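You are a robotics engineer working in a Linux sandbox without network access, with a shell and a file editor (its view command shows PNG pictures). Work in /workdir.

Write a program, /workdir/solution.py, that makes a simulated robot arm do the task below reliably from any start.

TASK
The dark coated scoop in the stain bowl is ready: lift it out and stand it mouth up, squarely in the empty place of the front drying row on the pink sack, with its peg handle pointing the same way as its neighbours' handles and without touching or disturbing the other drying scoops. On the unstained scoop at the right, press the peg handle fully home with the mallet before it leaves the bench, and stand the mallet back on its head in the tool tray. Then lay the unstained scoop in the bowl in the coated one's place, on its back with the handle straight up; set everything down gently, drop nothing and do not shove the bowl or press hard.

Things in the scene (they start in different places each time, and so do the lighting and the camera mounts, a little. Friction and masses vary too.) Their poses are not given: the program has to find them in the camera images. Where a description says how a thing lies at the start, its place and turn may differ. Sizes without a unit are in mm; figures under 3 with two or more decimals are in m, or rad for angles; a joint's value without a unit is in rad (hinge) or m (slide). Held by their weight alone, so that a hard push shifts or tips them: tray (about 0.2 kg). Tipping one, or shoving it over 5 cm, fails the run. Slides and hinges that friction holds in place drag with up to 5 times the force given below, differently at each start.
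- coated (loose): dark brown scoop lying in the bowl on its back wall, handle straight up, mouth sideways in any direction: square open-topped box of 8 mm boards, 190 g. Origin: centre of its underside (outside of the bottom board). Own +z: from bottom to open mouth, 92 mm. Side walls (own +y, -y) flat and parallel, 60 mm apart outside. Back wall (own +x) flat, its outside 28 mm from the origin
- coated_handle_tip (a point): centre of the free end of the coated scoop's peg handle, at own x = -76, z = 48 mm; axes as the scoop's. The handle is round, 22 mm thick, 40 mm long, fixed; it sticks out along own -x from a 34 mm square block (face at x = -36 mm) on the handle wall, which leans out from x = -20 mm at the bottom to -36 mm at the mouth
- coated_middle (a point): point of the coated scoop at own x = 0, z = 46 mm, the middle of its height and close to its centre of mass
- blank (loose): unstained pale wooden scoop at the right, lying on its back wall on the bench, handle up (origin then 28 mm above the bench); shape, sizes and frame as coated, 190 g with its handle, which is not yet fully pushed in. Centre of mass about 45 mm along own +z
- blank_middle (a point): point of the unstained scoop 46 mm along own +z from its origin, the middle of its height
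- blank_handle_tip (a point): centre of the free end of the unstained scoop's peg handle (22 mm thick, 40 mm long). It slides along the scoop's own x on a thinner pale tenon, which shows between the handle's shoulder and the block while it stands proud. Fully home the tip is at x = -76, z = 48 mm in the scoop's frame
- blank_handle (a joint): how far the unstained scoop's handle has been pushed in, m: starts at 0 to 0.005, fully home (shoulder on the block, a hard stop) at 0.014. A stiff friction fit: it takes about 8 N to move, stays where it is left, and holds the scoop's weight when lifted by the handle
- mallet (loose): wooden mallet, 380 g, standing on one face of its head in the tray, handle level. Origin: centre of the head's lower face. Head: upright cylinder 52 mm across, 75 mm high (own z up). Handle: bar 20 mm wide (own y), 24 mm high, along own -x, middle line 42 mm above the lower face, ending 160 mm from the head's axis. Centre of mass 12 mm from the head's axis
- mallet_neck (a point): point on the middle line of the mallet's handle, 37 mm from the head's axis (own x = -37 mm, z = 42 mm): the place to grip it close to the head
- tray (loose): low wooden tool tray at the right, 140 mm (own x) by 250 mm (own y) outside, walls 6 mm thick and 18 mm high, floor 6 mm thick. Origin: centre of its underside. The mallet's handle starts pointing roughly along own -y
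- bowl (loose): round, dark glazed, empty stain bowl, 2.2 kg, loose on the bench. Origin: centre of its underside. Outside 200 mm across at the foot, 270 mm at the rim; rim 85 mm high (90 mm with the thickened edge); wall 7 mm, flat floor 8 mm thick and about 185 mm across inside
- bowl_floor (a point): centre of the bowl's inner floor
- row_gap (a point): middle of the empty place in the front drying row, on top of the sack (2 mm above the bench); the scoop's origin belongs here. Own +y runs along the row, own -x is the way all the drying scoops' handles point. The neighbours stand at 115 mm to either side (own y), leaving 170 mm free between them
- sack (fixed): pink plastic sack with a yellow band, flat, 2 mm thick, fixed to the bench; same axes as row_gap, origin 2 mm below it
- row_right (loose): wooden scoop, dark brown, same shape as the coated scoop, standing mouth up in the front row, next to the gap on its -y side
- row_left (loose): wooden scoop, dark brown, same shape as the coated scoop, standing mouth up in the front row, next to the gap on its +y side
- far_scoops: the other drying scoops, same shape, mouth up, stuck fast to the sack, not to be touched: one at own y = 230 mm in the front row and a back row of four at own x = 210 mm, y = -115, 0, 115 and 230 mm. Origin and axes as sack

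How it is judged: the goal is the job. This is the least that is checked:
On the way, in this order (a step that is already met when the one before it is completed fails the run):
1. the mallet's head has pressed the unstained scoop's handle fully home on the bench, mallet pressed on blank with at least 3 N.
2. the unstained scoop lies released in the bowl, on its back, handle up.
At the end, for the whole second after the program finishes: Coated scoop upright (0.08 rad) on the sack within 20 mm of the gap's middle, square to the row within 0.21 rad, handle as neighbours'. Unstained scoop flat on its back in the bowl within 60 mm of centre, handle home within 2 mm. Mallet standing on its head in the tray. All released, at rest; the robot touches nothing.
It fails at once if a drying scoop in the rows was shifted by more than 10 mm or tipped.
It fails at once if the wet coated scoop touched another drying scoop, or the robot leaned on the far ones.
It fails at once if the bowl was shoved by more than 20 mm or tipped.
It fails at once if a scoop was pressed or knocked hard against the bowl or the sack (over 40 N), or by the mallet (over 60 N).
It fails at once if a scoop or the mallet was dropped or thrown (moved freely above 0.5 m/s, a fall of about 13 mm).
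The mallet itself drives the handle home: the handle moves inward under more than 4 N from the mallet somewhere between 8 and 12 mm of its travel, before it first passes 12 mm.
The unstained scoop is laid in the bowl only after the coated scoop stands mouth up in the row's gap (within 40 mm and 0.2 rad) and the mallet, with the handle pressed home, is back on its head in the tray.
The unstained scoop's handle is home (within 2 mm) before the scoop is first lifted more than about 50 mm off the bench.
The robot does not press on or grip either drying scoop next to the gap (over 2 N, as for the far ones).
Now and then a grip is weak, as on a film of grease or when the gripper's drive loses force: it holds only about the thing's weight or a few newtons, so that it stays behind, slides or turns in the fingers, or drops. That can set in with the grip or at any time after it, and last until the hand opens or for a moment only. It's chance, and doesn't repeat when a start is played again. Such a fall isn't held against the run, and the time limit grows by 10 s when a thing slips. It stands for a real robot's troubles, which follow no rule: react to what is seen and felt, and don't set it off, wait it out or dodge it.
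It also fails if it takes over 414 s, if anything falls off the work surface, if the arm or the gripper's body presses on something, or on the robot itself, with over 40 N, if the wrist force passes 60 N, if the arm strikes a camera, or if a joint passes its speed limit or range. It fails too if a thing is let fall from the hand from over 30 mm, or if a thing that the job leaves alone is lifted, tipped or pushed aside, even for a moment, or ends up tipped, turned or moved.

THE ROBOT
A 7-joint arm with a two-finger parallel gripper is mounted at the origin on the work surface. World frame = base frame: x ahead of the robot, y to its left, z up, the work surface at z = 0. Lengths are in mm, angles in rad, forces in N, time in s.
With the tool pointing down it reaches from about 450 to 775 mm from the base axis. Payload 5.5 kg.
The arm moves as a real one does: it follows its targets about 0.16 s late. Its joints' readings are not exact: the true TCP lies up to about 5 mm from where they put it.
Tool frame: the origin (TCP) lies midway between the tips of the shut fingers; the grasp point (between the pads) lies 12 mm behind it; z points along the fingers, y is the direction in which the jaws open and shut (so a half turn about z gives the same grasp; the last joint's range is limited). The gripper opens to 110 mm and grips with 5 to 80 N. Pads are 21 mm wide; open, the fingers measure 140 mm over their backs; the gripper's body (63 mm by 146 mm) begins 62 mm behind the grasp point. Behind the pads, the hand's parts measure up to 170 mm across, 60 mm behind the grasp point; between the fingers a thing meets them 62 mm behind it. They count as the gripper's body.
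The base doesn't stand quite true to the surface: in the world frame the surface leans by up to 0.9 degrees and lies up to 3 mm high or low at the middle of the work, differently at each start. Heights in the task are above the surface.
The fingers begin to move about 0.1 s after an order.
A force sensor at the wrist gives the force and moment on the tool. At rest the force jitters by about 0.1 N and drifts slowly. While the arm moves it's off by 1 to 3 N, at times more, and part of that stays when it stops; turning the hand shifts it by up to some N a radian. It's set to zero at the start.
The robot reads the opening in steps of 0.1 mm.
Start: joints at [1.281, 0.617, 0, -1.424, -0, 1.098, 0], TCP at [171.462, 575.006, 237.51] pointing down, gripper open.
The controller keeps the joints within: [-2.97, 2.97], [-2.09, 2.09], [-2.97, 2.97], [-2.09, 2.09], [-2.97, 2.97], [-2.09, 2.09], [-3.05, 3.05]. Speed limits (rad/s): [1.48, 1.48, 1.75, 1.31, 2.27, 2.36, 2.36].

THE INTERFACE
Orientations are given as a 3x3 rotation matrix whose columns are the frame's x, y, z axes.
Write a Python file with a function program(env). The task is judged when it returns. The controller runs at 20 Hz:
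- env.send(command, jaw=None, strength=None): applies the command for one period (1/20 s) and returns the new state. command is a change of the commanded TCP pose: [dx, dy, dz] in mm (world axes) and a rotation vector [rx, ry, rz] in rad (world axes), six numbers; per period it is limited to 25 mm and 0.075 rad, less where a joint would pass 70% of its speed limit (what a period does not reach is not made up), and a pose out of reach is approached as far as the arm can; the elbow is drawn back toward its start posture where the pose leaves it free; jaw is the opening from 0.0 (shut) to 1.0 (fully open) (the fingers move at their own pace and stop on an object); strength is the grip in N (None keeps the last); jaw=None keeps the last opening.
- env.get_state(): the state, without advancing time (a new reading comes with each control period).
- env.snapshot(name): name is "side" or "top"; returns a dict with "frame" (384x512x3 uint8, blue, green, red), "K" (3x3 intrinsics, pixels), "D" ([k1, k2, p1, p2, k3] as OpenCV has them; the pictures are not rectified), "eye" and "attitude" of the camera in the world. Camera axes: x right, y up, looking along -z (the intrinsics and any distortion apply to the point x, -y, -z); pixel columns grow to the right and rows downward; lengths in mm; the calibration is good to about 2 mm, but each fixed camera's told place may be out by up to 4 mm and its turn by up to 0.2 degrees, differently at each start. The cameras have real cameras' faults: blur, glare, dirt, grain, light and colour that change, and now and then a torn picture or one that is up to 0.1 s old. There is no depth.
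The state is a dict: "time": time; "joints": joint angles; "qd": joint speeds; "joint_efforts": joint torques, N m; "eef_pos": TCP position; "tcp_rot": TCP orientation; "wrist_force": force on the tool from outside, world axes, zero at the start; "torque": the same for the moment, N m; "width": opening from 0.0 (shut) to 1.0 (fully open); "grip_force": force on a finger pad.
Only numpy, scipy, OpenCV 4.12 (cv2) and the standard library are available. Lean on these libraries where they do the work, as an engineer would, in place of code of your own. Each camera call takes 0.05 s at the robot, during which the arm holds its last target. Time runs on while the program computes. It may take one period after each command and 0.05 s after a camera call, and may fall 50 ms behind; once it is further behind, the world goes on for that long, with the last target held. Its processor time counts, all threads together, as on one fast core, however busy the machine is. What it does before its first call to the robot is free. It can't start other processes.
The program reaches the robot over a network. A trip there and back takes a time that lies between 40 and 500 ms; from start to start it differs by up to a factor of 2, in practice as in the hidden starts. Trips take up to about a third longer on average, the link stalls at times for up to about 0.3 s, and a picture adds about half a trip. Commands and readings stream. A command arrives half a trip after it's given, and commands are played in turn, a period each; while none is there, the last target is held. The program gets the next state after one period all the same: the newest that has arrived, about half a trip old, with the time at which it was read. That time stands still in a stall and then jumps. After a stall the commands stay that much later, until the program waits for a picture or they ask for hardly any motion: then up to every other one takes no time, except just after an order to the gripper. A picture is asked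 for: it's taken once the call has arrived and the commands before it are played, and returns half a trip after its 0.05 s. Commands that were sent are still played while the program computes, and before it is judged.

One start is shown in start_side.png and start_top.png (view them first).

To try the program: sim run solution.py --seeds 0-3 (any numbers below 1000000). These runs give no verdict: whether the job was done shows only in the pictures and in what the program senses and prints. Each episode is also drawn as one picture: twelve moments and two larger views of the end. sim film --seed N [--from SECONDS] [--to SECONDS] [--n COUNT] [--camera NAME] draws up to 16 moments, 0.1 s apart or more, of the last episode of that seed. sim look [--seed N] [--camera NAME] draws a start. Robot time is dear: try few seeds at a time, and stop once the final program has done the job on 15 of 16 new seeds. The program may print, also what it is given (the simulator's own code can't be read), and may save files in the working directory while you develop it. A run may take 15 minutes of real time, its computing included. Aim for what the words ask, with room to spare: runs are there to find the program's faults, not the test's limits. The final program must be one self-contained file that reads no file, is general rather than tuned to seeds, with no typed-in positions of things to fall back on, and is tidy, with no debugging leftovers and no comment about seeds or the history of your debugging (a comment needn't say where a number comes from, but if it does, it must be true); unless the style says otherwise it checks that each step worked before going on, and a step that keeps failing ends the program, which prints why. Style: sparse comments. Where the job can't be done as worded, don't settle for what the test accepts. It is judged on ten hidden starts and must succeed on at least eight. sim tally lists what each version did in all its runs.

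```bash
cd /workdir; ls -la; sim --help; nproc; python3 -V
```

View /workdir/start_side.png

View /workdir/start_top.png

```text
total 424
drwxr-xr-x  3 agent agent   4096 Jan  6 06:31 .
drwxr-xr-x 23 root  root    4096 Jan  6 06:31 ..
drwxr-xr-x  2 agent agent   4096 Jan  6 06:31 pics
-rw-r--r--  1 agent agent 188619 Jan  1  1970 start_side.png
-rw-r--r--  1 agent agent 227998 Jan  1  1970 start_top.png
usage: sim [-h] {run,look,film,tally} ...

positional arguments:
  {run,look,film,tally}

options:
  -h, --help            show this help message and exit
4
Python 3.13.15
```

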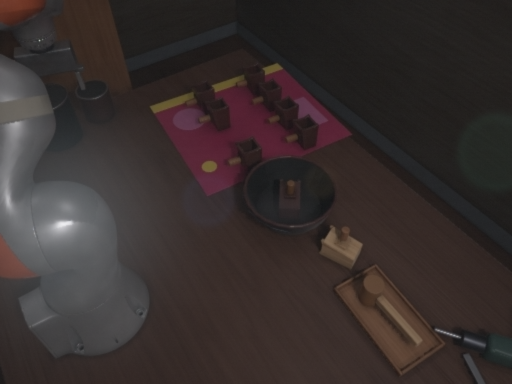

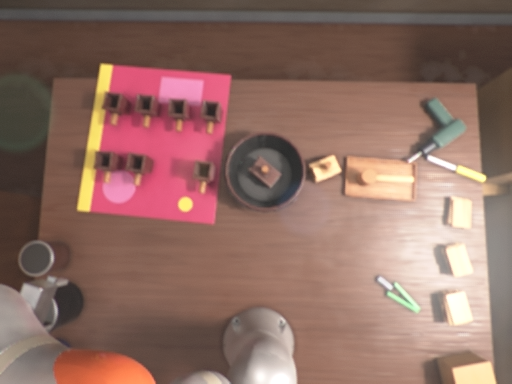

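```bash
cd /workdir; for c in run look film tally; do sim $c --help; done; ls pics; sim tally; python3 -c "import cv2,scipy,numpy;print(cv2.__version__,scipy.__version__,numpy.__version__)"; pip list 2>/dev/null
```

```text
usage: sim run [-h] [--seeds SEEDS] [--film] program

positional arguments:
  program

options:
  -h, --help     show this help message and exit
  --seeds SEEDS
  --film
usage: sim look [-h] [--seed SEED] [--camera CAMERA]

options:
  -h, --help       show this help message and exit
  --seed SEED
  --camera CAMERA
usage: sim film [-h] [--seed SEED] [--from START] [--to STOP] [--n N]
                [--camera CAMERA]

options:
  -h, --help       show this help message and exit
  --seed SEED
  --from START
  --to STOP
  --n N
  --camera CAMERA
usage: sim tally [-h] [program]

positional arguments:
  program

options:
  -h, --help  show this help message and exit
no runs yet
4.12.0 1.16.1 2.3.5
```

```bash
cd /workdir; mkdir -p data; cat > cap.py <<'E'
import pickle, time, os, numpy as np
def program(env):
    out=[]
    s=env.get_state()
    for i in range(6):
        for n in ("top","side"):
            d=env.snapshot(n); d['name']=n; d['t']=env.get_state()['time']; out.append(d)
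    print({k:v for k,v in s.items()})
    for d in out[:2]: print({k:v for k,v in d.items() if k!='frame'})
    print([d['t'] for d in out])
    k=len(os.listdir('/workdir/data'))
    pickle.dump((s,out),open(f'/workdir/data/cap{k}.pkl','wb'))
E
time sim run cap.py --seeds 0-0; ls data pics
```

```text
seed 0: ran (9.45 s)
  peaks (forces smoothed over 0.04 s; joint_speed as a share of its limit): {'wrist_N': 0.04, 'joint_speed': 0.0}
  printed:
    {'time': 0.0, 'joints': array([ 1.28099736e+00,  6.17298651e-01,  4.94416683e-06, -1.42439851e+00,
           -6.68717255e-08,  1.09829132e+00,  4.82390559e-06]), 'qd': array([-0.00342107, -0.00127509, -0.0030268 , -0.00024369,  0.0019545 ,
            0.00453933,  0.00051325]), 'joint_efforts': array([-2.30016178e-01, -6.05627762e+01, -4.53599331e-01,  2.46533802e+01,
           -6.46664264e-01,  1.09761021e-02,  5.14373983e-02]), 'eef_pos': array([171.46146868, 575.00961506, 237.51158954]), 'tcp_rot': array([[-2.85759950e-01, -9.58301123e-01,  4.55716868e-04],
           [-9.58299889e-01,  2.85760314e-01,  1.53808616e-03],
           [-1.60417549e-03,  2.80999919e-06, -9.99998713e-01]]), 'wrist_force': array([0., 0., 0.]), 'torque': array([-0.00244455, -0.00158122, -0.00367698]), 'grip_force': 0.0, 'width': 1.000045248868778}
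    {'K': array([[347.368,   0.   , 255.436],
           [  0.   , 346.912, 190.284],
           [  0.   ,   0.   ,   1.   ]]), 'D': array([-0.05131,  0.06301, -0.00028,  0.00131, -0.0217 ]), 'eye': array([ 347.13086249,   -6.7628225 , 1242.11358156]), 'attitude': array([[ 0.01243905,  0.99131792, -0.13089709],
           [-0.99988921,  0.01126135, -0.00973356],
           [-0.00817497,  0.13100367,  0.99134818]]), 'name': 'top', 't': 0.4833}
    {'K': array([[428.84,   0.  , 255.5 ],
           [  0.  , 428.84, 191.5 ],
           [  0.  ,   0.  ,   1.  ]]), 'D': array([0., 0., 0., 0., 0.]), 'eye': array([  58.49859661, -638.36024518, 1031.22895387]), 'attitude': array([[ 0.81278989,  0.45514027, -0.36362059],
           [-0.5823853 ,  0.61967878, -0.52614215],
           [-0.01414052,  0.63941031,  0.76873565]]), 'name': 'side', 't': 1.175}
    [0.4833, 1.175, 1.825, 2.5667, 3.175, 3.7667, 4.575, 5.1667, 5.8917, 6.5917, 7.3, 7.875]
1 run
data:
cap0.pkl

pics:

real	0m10.923s
user	0m0.023s
sys	0m0.008s
```

```bash
cd /workdir; cat > cap.py <<'E'
import pickle, time, os, numpy as np
def program(env):
    out=[]
    s=env.get_state()
    for i in range(4):
        for n in ("top","side"):
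            d=env.snapshot(n); d['name']=n; d['t']=env.get_state()['time']; out.append(d)
    for d in out[:2]: print(d['eye'].round(), d['K'][0].round(1), d['D'])
    print(out[-1]['t'], s['eef_pos'])
    k=len(os.listdir('/workdir/data'))
    pickle.dump((s,out),open(f'/workdir/data/cap{k}.pkl','wb'))
E
for i in 1 2 3 4 5 6 7; do sim run cap.py --seeds $i-$i; done; ls data pics
cat > view.py <<'E'
import pickle,cv2,numpy as np
for n in ('top','side'):
    ims=[]
    for k in range(8):
        s,o=pickle.load(open(f'data/cap{k}.pkl','rb'))
        ims.append([d['frame'] for d in o if d['name']==n][0])
    cv2.imwrite(f'{n}_all.png',np.vstack([np.hstack(ims[:3]),np.hstack(ims[3:6]),np.hstack(ims[6:]+[ims[0]*0])]))
E
python3 view.py
```

View /workdir/top_all.png

View /workdir/side_all.png

```text
seed 1: ran (7.22 s)
  peaks (forces smoothed over 0.04 s; joint_speed as a share of its limit): {'wrist_N': 0.03, 'joint_speed': 0.0}
  printed:
    [ 364.   25. 1225.] [347.4   0.  255.4] [-0.05131  0.06301 -0.00028  0.00131 -0.0217 ]
    [  87. -631. 1035.] [428.8   0.  255.5] [0. 0. 0. 0. 0.]
    5.65 [171.46053816 575.00554533 237.50863741]
1 run
seed 2: ran (7.32 s)
  peaks (forces smoothed over 0.04 s; joint_speed as a share of its limit): {'wrist_N': 0.03, 'joint_speed': 0.0}
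  printed:
    [ 341.  -17. 1221.] [347.4   0.  255.4] [-0.05131  0.06301 -0.00028  0.00131 -0.0217 ]
    [  56. -633. 1029.] [428.8   0.  255.5] [0. 0. 0. 0. 0.]
    5.8083 [171.45806497 575.00692979 237.50960751]
1 run
seed 3: ran (6.27 s)
  peaks (forces smoothed over 0.04 s; joint_speed as a share of its limit): {'wrist_N': 0.03, 'joint_speed': 0.0}
  printed:
    [ 355.  -13. 1251.] [347.4   0.  255.4] [-0.05131  0.06301 -0.00028  0.00131 -0.0217 ]
    [  61. -626. 1014.] [428.8   0.  255.5] [0. 0. 0. 0. 0.]
    4.7833 [171.4598937  575.00745044 237.5097871 ]
1 run
seed 4: ran (5.38 s)
  peaks (forces smoothed over 0.04 s; joint_speed as a share of its limit): {'wrist_N': 0.03, 'joint_speed': 0.0}
  printed:
    [ 376.   -2. 1252.] [347.4   0.  255.4] [-0.05131  0.06301 -0.00028  0.00131 -0.0217 ]
    [  60. -617. 1036.] [428.8   0.  255.5] [0. 0. 0. 0. 0.]
    3.925 [171.46006843 575.00862693 237.51034542]
1 run
seed 5: ran (7.97 s)
  peaks (forces smoothed over 0.04 s; joint_speed as a share of its limit): {'wrist_N': 0.02, 'joint_speed': 0.0}
  printed:
    [ 352.  -13. 1254.] [347.4   0.  255.4] [-0.05131  0.06301 -0.00028  0.00131 -0.0217 ]
    [  66. -646. 1037.] [428.8   0.  255.5] [0. 0. 0. 0. 0.]
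    6.3583 [171.45956596 575.00689401 237.50976001]
1 run
seed 6: ran (7.61 s)
  peaks (forces smoothed over 0.04 s; joint_speed as a share of its limit): {'wrist_N': 0.03, 'joint_speed': 0.0}
  printed:
    [ 357.    4. 1224.] [347.4   0.  255.4] [-0.05131  0.06301 -0.00028  0.00131 -0.0217 ]
    [  71. -611. 1024.] [428.8   0.  255.5] [0. 0. 0. 0. 0.]
    6.075 [171.46355342 575.00505414 237.5112705 ]
1 run
seed 7: ran (7.95 s)
  peaks (forces smoothed over 0.04 s; joint_speed as a share of its limit): {'wrist_N': 0.03, 'joint_speed': 0.0}
  printed:
    [ 325.  -11. 1231.] [347.4   0.  255.4] [-0.05131  0.06301 -0.00028  0.00131 -0.0217 ]
    [  44. -649. 1017.] [428.8   0.  255.5] [0. 0. 0. 0. 0.]
    6.425 [171.4619126  575.00480993 237.50727648]
1 run
data:
cap0.pkl
cap1.pkl
cap2.pkl
cap3.pkl
cap4.pkl
cap5.pkl
cap6.pkl
cap7.pkl

pics:
```

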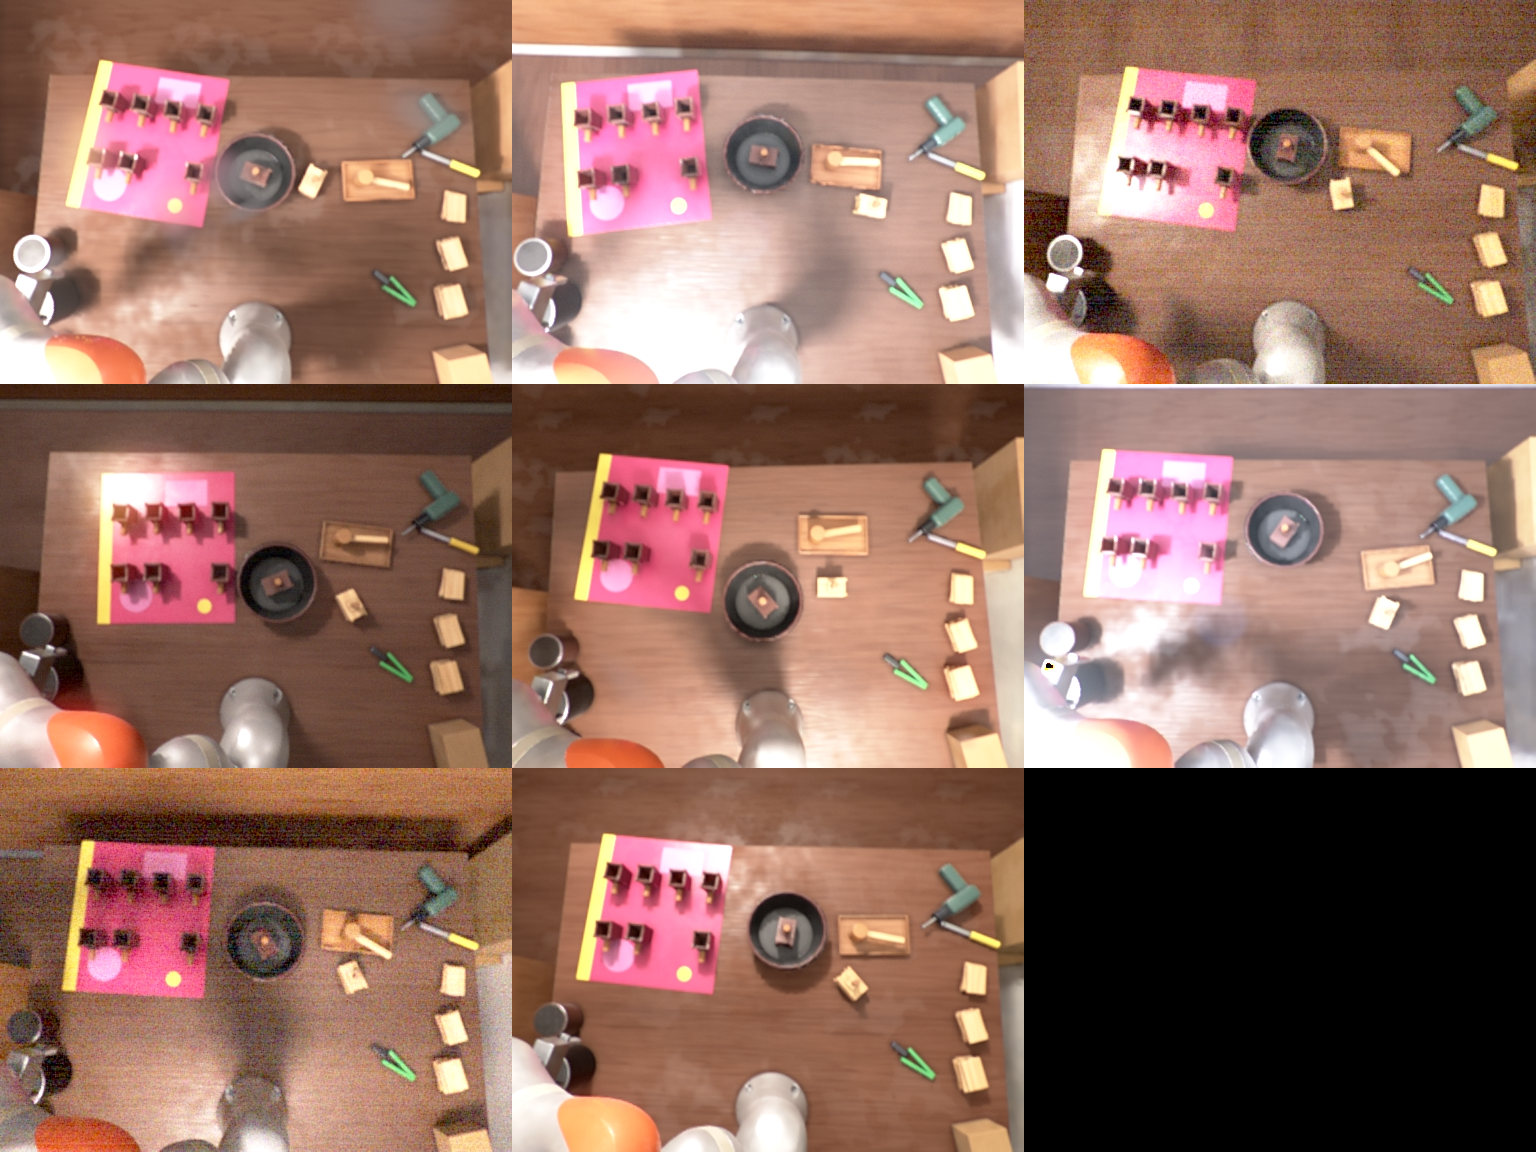

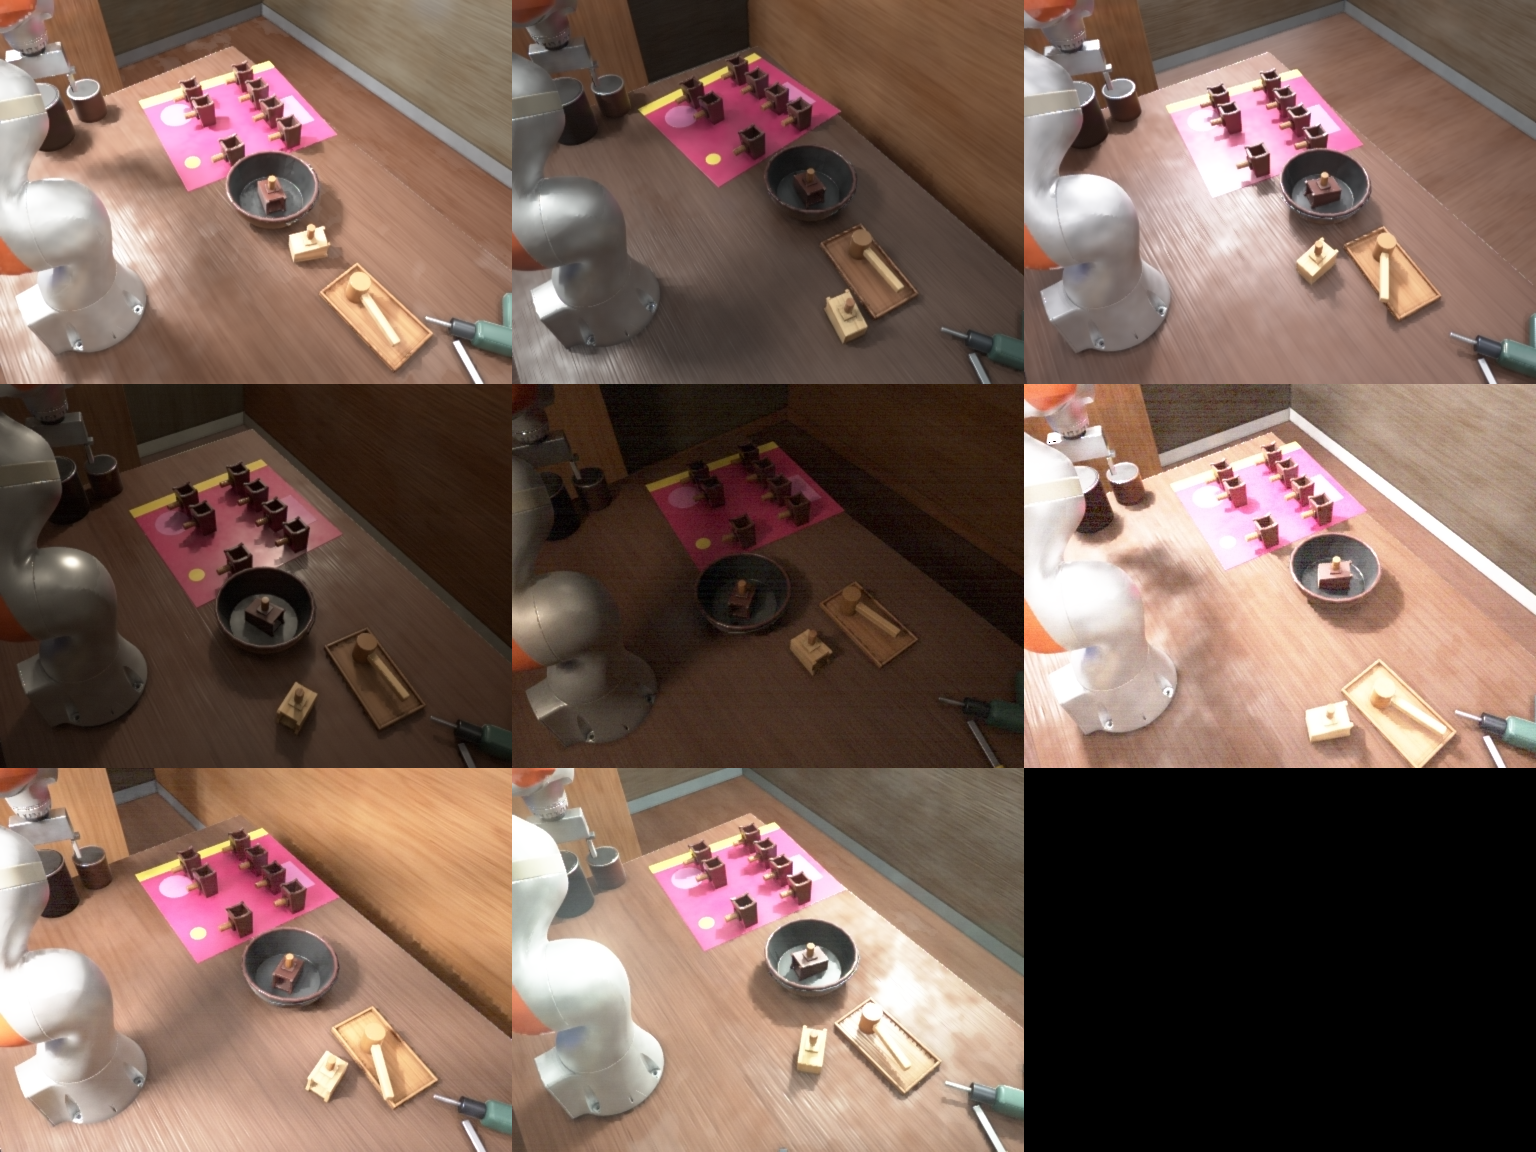

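```bash
cd /workdir; cat > view2.py <<'E'
import pickle,cv2,numpy as np
def load(k,n):
    s,o=pickle.load(open(f'data/cap{k}.pkl','rb'))
    return np.mean([d['frame'] for d in o if d['name']==n],0)
for n,(x0,x1,y0,y1) in (('top',(200,440,100,250)),('side',(200,440,140,380))):
    ims=[]
    for k in range(8):
        im=load(k,n)[y0:y1,x0:x1]
        im=(255*np.clip(im/np.percentile(im,99.5),0,1)**.7).astype(np.uint8)
        ims.append(cv2.resize(im,None,fx=3.5,fy=3.5,interpolation=cv2.INTER_CUBIC))
    for j in (0,4):
        cv2.imwrite(f'{n}_z{j}.png',np.vstack([np.hstack(ims[j:j+2]),np.hstack(ims[j+2:j+4])]))
E
python3 view2.py
```

View /workdir/top_z0.png

View /workdir/side_z0.png

View /workdir/side_z4.png

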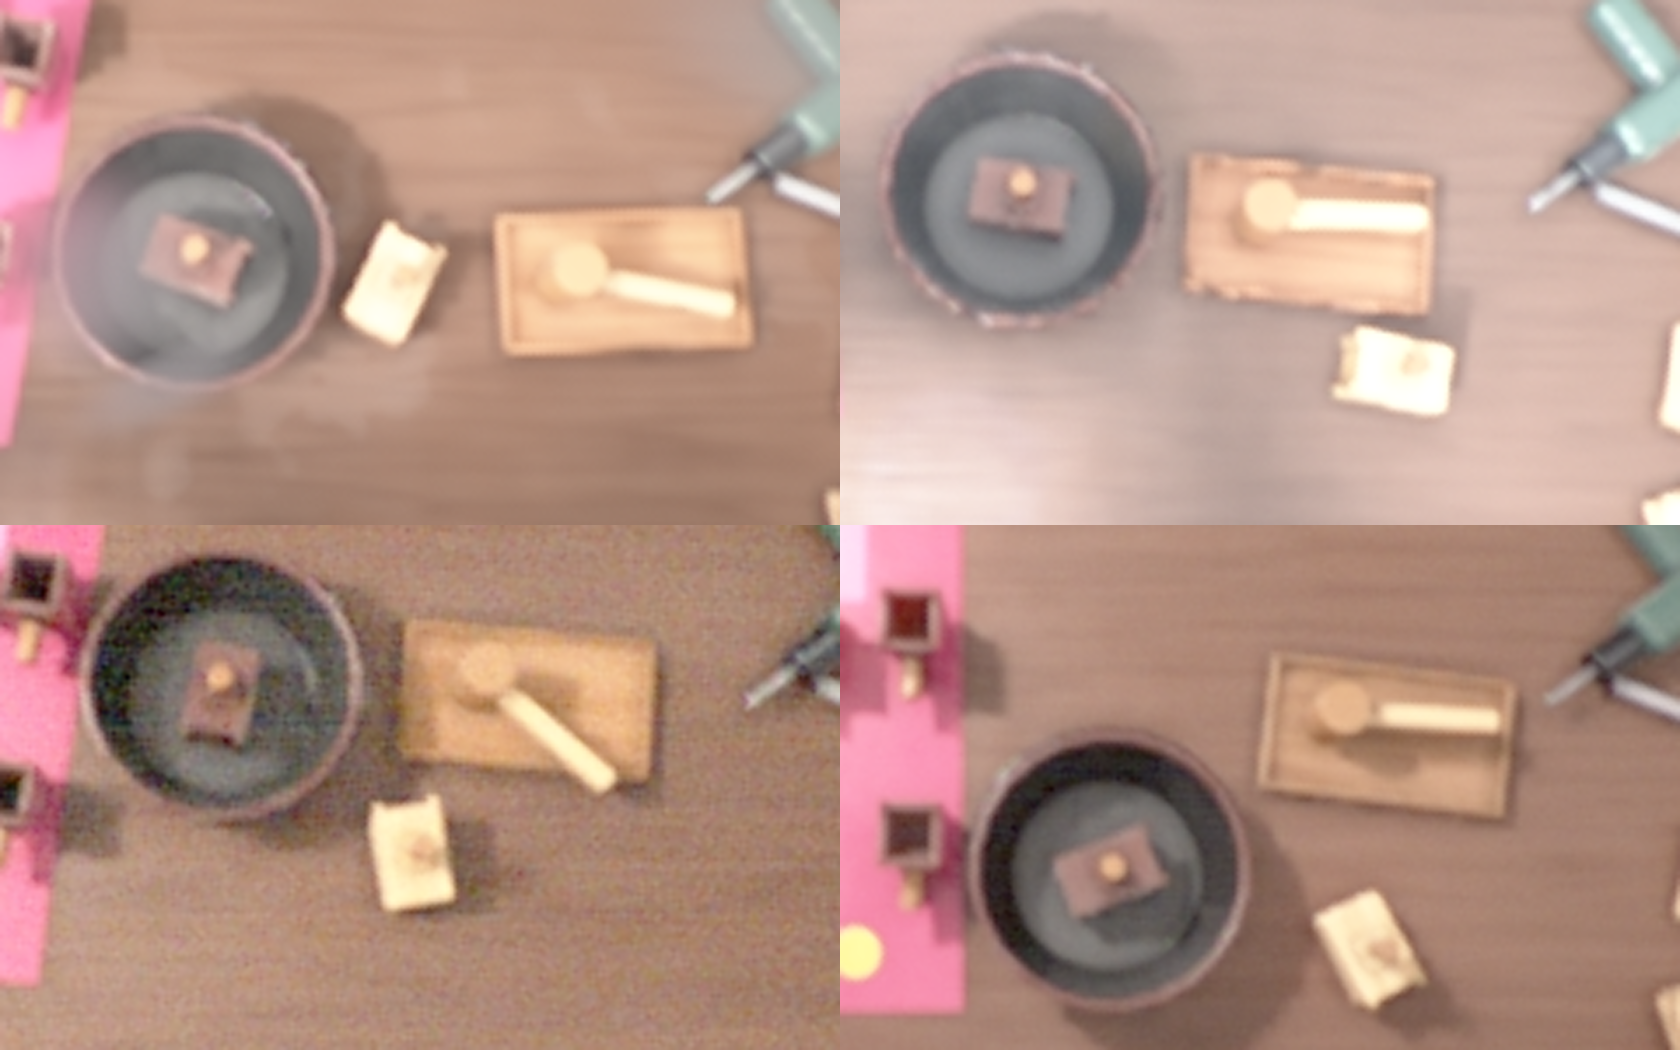

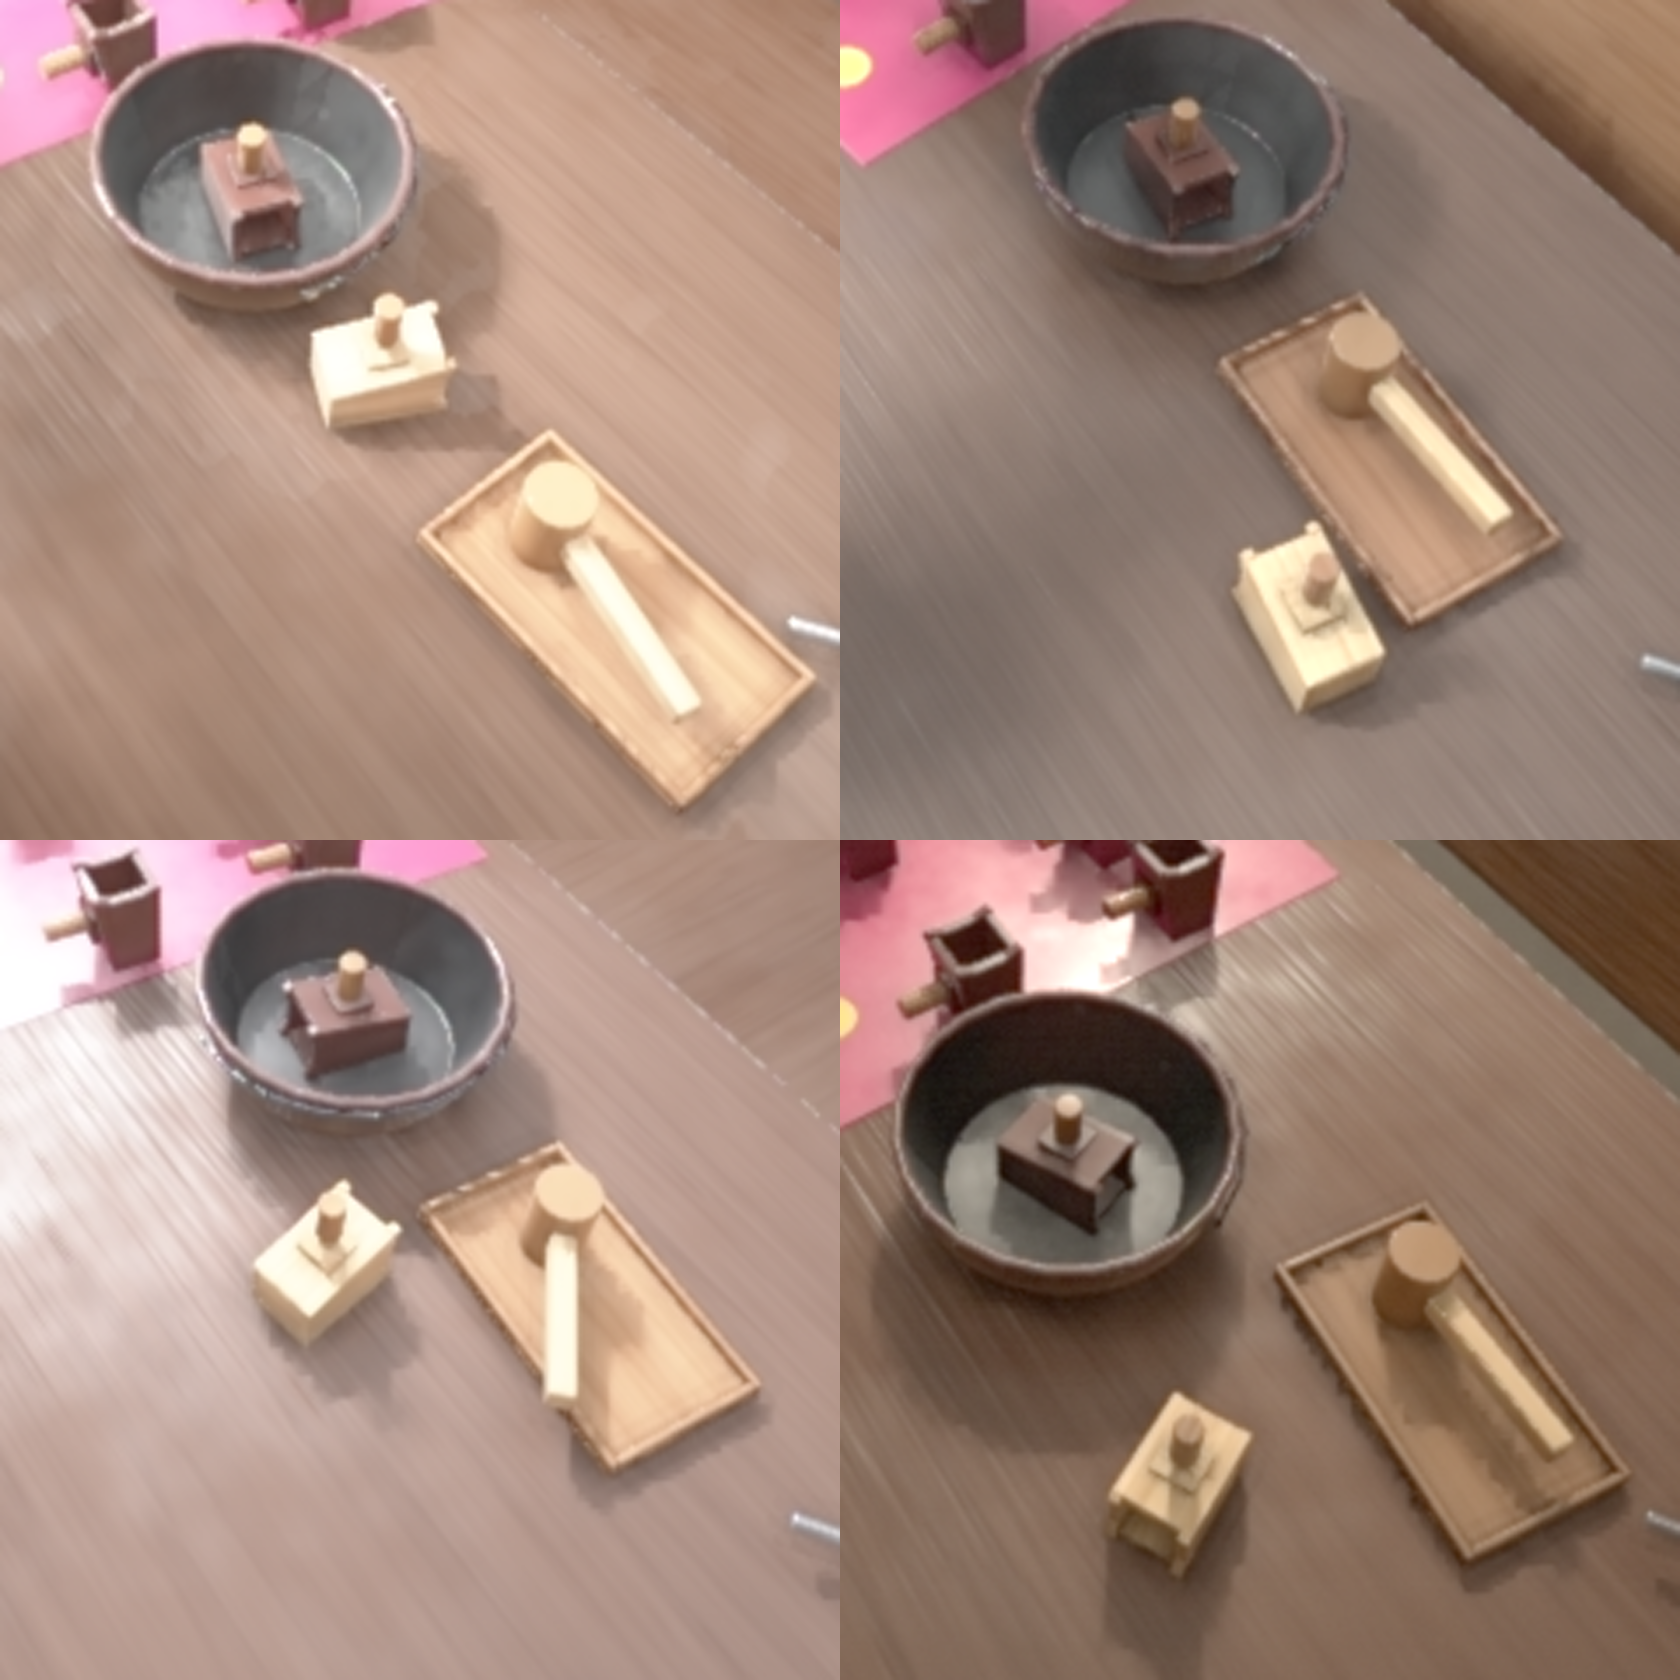

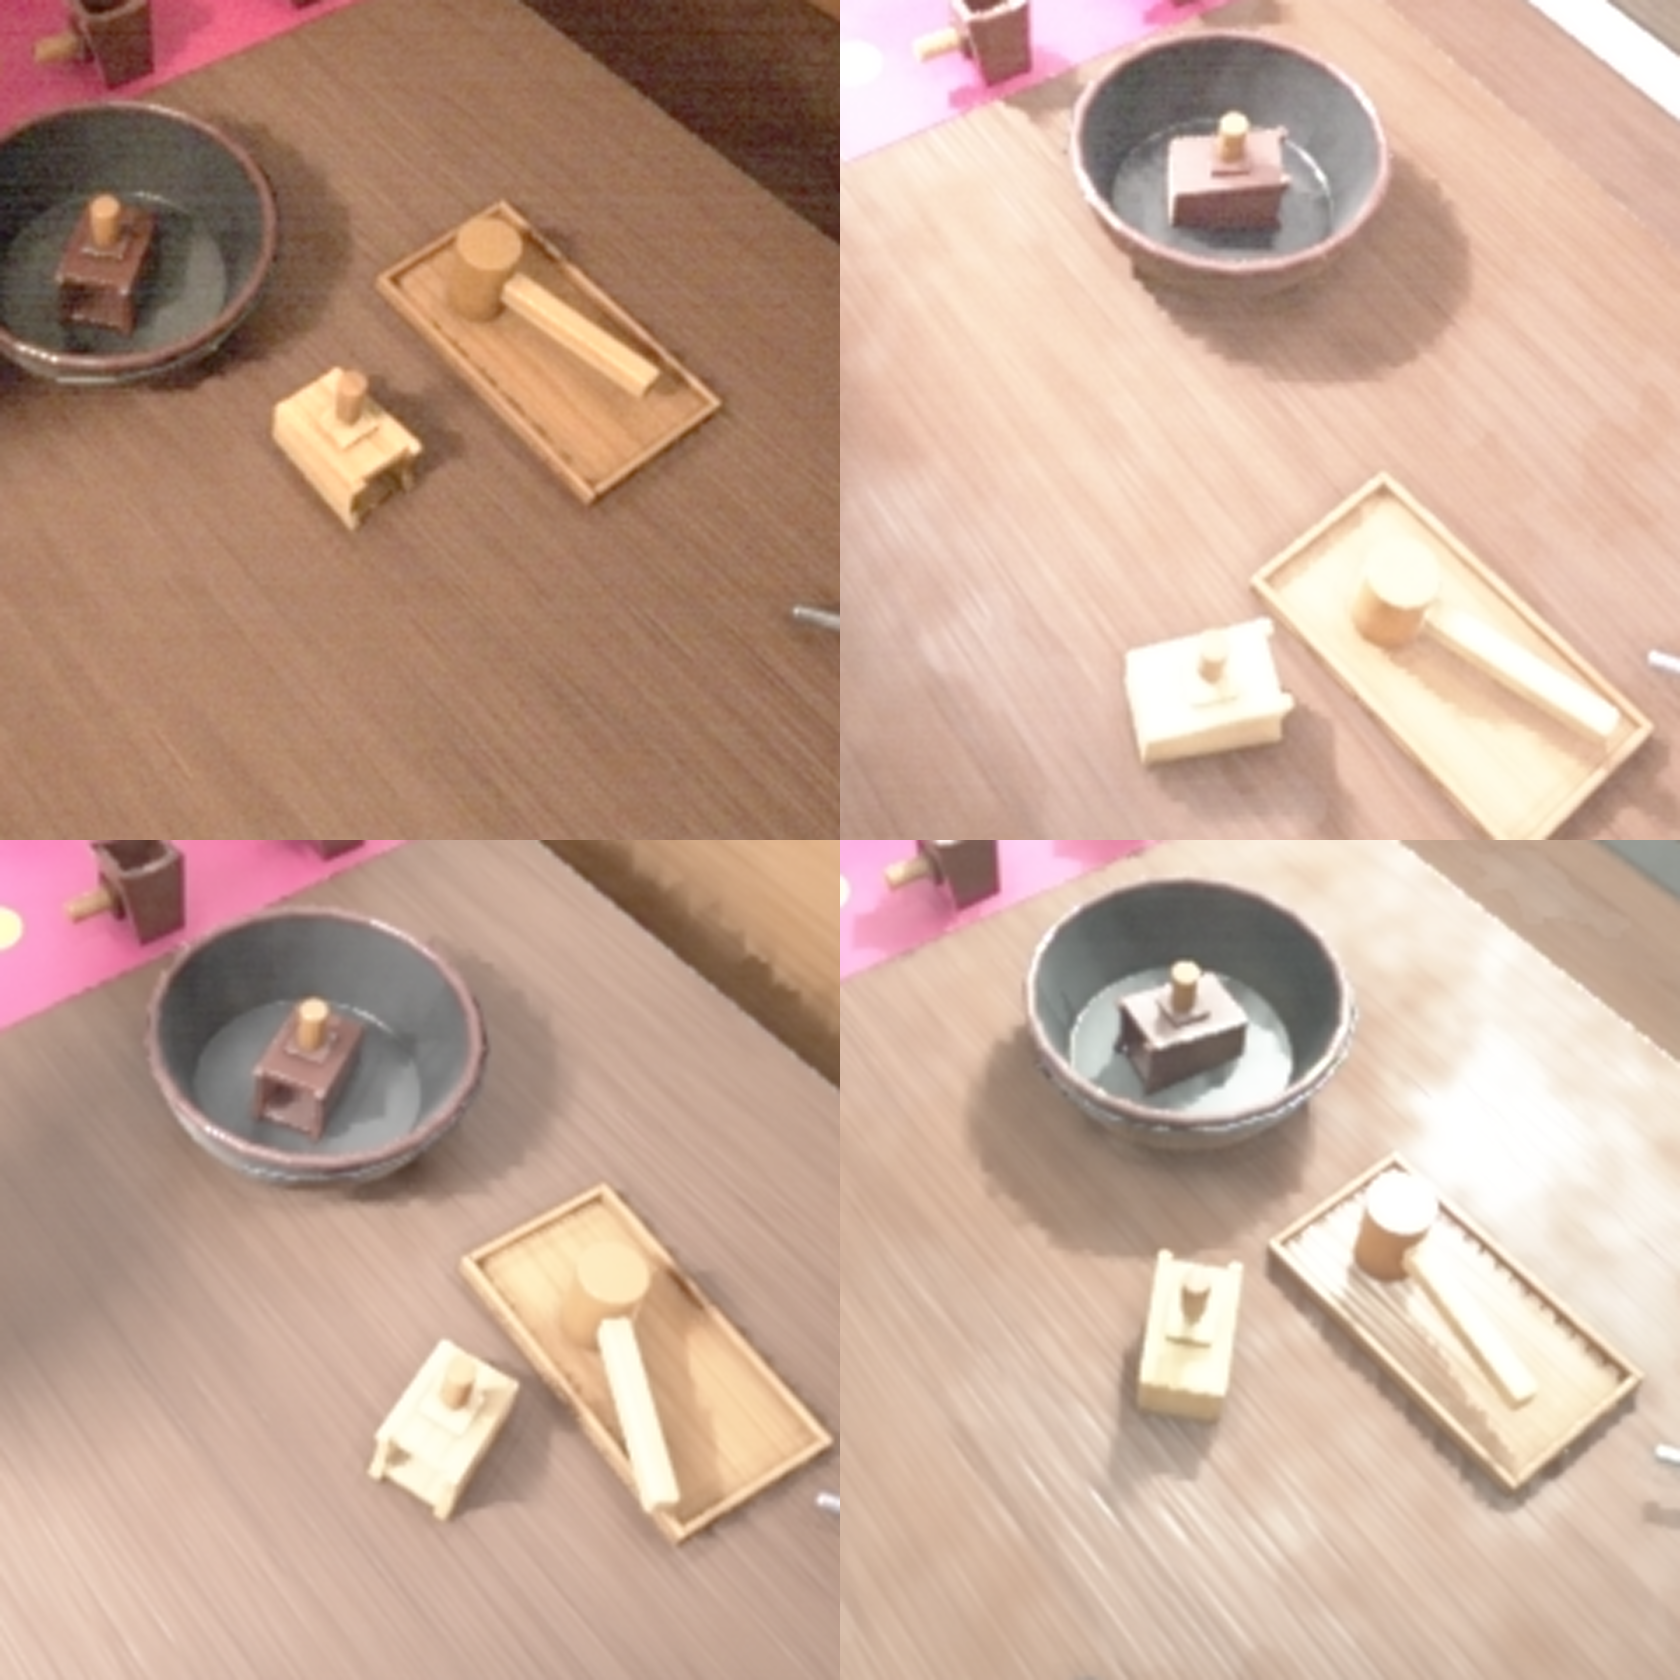

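```bash
cd /workdir; cat > kin.py <<'E'
import numpy as np
from scipy.spatial.transform import Rotation as Rot
AX=np.array([[0,0,1],[0,1,0],[0,0,1],[0,-1,0],[0,0,1],[0,1,0],[0,0,1.]])
L=[360,0,420,0,400,0,0]
def fk(q,tool=0):
    R=np.eye(3);p=np.zeros(3);P=[];A=[]
    for a,l,x in zip(AX,L,q):
        p=p+R[:,2]*l; P.append(p);A.append(R@a);R=R@Rot.from_rotvec(a*x).as_matrix()
    return p+R[:,2]*tool,R,np.array(P),np.array(A)
if __name__=='__main__':
    import pickle
    s,o=pickle.load(open('data/cap0.pkl','rb'))
    p,R,_,_=fk(s['joints']);print(p,R,R.T@(s['eef_pos']-p),R.T@s['tcp_rot'])
E
python3 kin.py; sim look --seed 3 --camera side; ls pics; python3 - <<'E'
import pickle,cv2,numpy as np
def load(k,n):
    s,o=pickle.load(open(f'data/cap{k}.pkl','rb'))
    return np.mean([d['frame'] for d in o if d['name']==n],0)
C=[(0,308,243),(1,334,318),(2,293,260),(3,297,321),(4,299,268),(6,327,308),(3,236,177),(2,232,160),(0,232,150),(3,264,232),(6,288,205),(2,299,190)]
ims=[]
for k,x,y in C:
    im=load(k,'side')[y-30:y+30,x-30:x+30]
    im=(255*np.clip(im/np.percentile(im,99.5),0,1)).astype(np.uint8)
    ims.append(cv2.resize(im,None,fx=7,fy=7,interpolation=cv2.INTER_LANCZOS4))
cv2.imwrite('z.png',np.vstack([np.hstack(ims[i:i+4]) for i in (0,4,8)]))
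for k in range(8):
    s,o=pickle.load(open(f'data/cap{k}.pkl','rb'))
    for n in('top','side'):
        F=np.array([d['frame'] for d in o if d['name']==n],float)
        print(k,n,F.mean((1,2,3)).round(1),np.abs(F-np.median(F,0)).mean((1,2,3)).round(1),[np.round(cv2.phaseCorrelate(F[0].mean(2),f.mean(2))[0],2).tolist() for f in F[1:4]])
E
```

View /workdir/z.png

```text
[171.33227295 574.57356764 521.01122477] [[-2.85759950e-01 -9.58301123e-01  4.55716868e-04]
 [-9.58299889e-01  2.85760314e-01  1.53808616e-03]
 [-1.60417549e-03  2.80999919e-06 -9.99998713e-01]] [1.69471326e-13 1.20692270e-13 2.83500000e+02] [[ 1.00000000e+00  9.74711100e-16  4.90007928e-16]
 [-8.03065683e-16  1.00000000e+00  6.82378367e-16]
 [-4.72151321e-16 -7.33880816e-16  1.00000000e+00]]
picture: /workdir/pics/look_1.png
look_1.png
0 top [134.1 148.5 153.7 119.8 145.4 124.8] [ 5.6  8.8 14.  19.9  5.6 14.9] [[0.01, -0.0], [0.0, -0.01], [0.01, 0.02]]
0 side [135. 135. 135. 135. 135. 135.] [0.2 0.2 0.2 0.2 0.2 0.2] [[0.0, -0.0], [-0.0, -0.0], [0.0, -0.0]]
1 top [175.4 171.9 175.5 181.8] [0.5 3.6 0.5 6.3] [[0.01, 0.0], [-0.01, 0.01], [-0.0, -0.01]]
1 side [78.5 79.1 79.3 78.6] [1.2 1.1 1.6 1.1] [[0.0, 0.0], [-0.01, 0.0], [-0.01, 0.0]]
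2 top [128.1 116.  116.7 116.5] [11.2  5.7  5.6  5.6] [[0.02, 0.01], [-0.0, 0.01], [-0.02, -0.02]]
2 side [130.8 130.8 130.8 130.7] [0.2 0.3 0.2 0.2] [[-0.0, -0.0], [-0.0, -0.0], [0.0, 0.0]]
3 top [ 96.4 135.1 112.9 112.8] [16.5 22.2  1.2  1.2] [[0.02, -0.01], [0.01, -0.02], [0.0, -0.01]]
3 side [46.8 46.8 46.8 46.8] [0.5 0.5 0.5 0.5] [[0.0, 0.0], [0.0, 0.0], [0.0, -0.0]]
4 top [128.6 102.4 128.6 101.4] [12.  14.2 12.1 15.2] [[-0.02, 0.03], [-0.01, -0.01], [-0.02, 0.02]]
4 side [39.4 39.7 39.5 39. ] [2.  2.  2.1 2.1] [[0.02, 0.01], [0.01, 0.01], [-0.01, -0.0]]
5 top [167.2 167.2 173.  167.2] [0.4 0.4 5.6 0.4] [[-0.01, 0.01], [0.05, -0.03], [0.0, 0.0]]
5 side [174.2 174.1 174.3 174.3] [1.9 2.  2.  1.9] [[-0.01, -0.01], [0.0, 0.0], [0.01, 0.01]]
6 top [120.1 143.7 143.3 128.9] [15.8 11.3 11.1  9. ] [[0.01, 0.0], [0.0, -0.02], [0.01, -0.0]]
6 side [146.7 145.3 145.9 142.6] [5.5 2.8 2.8 8.2] [[0.01, 0.02], [0.01, 0.01], [-0.0, 0.02]]
7 top [122.9 122.3 129.  141.6] [ 3.2  3.7  2.9 15.5] [[0.01, -0.0], [-0.01, 0.0], [0.01, -0.0]]
7 side [154.4 152.6 152.8 154.1] [1.7 1.6 1.4 1.3] [[0.0, -0.0], [0.01, -0.0], [-0.0, -0.0]]
```

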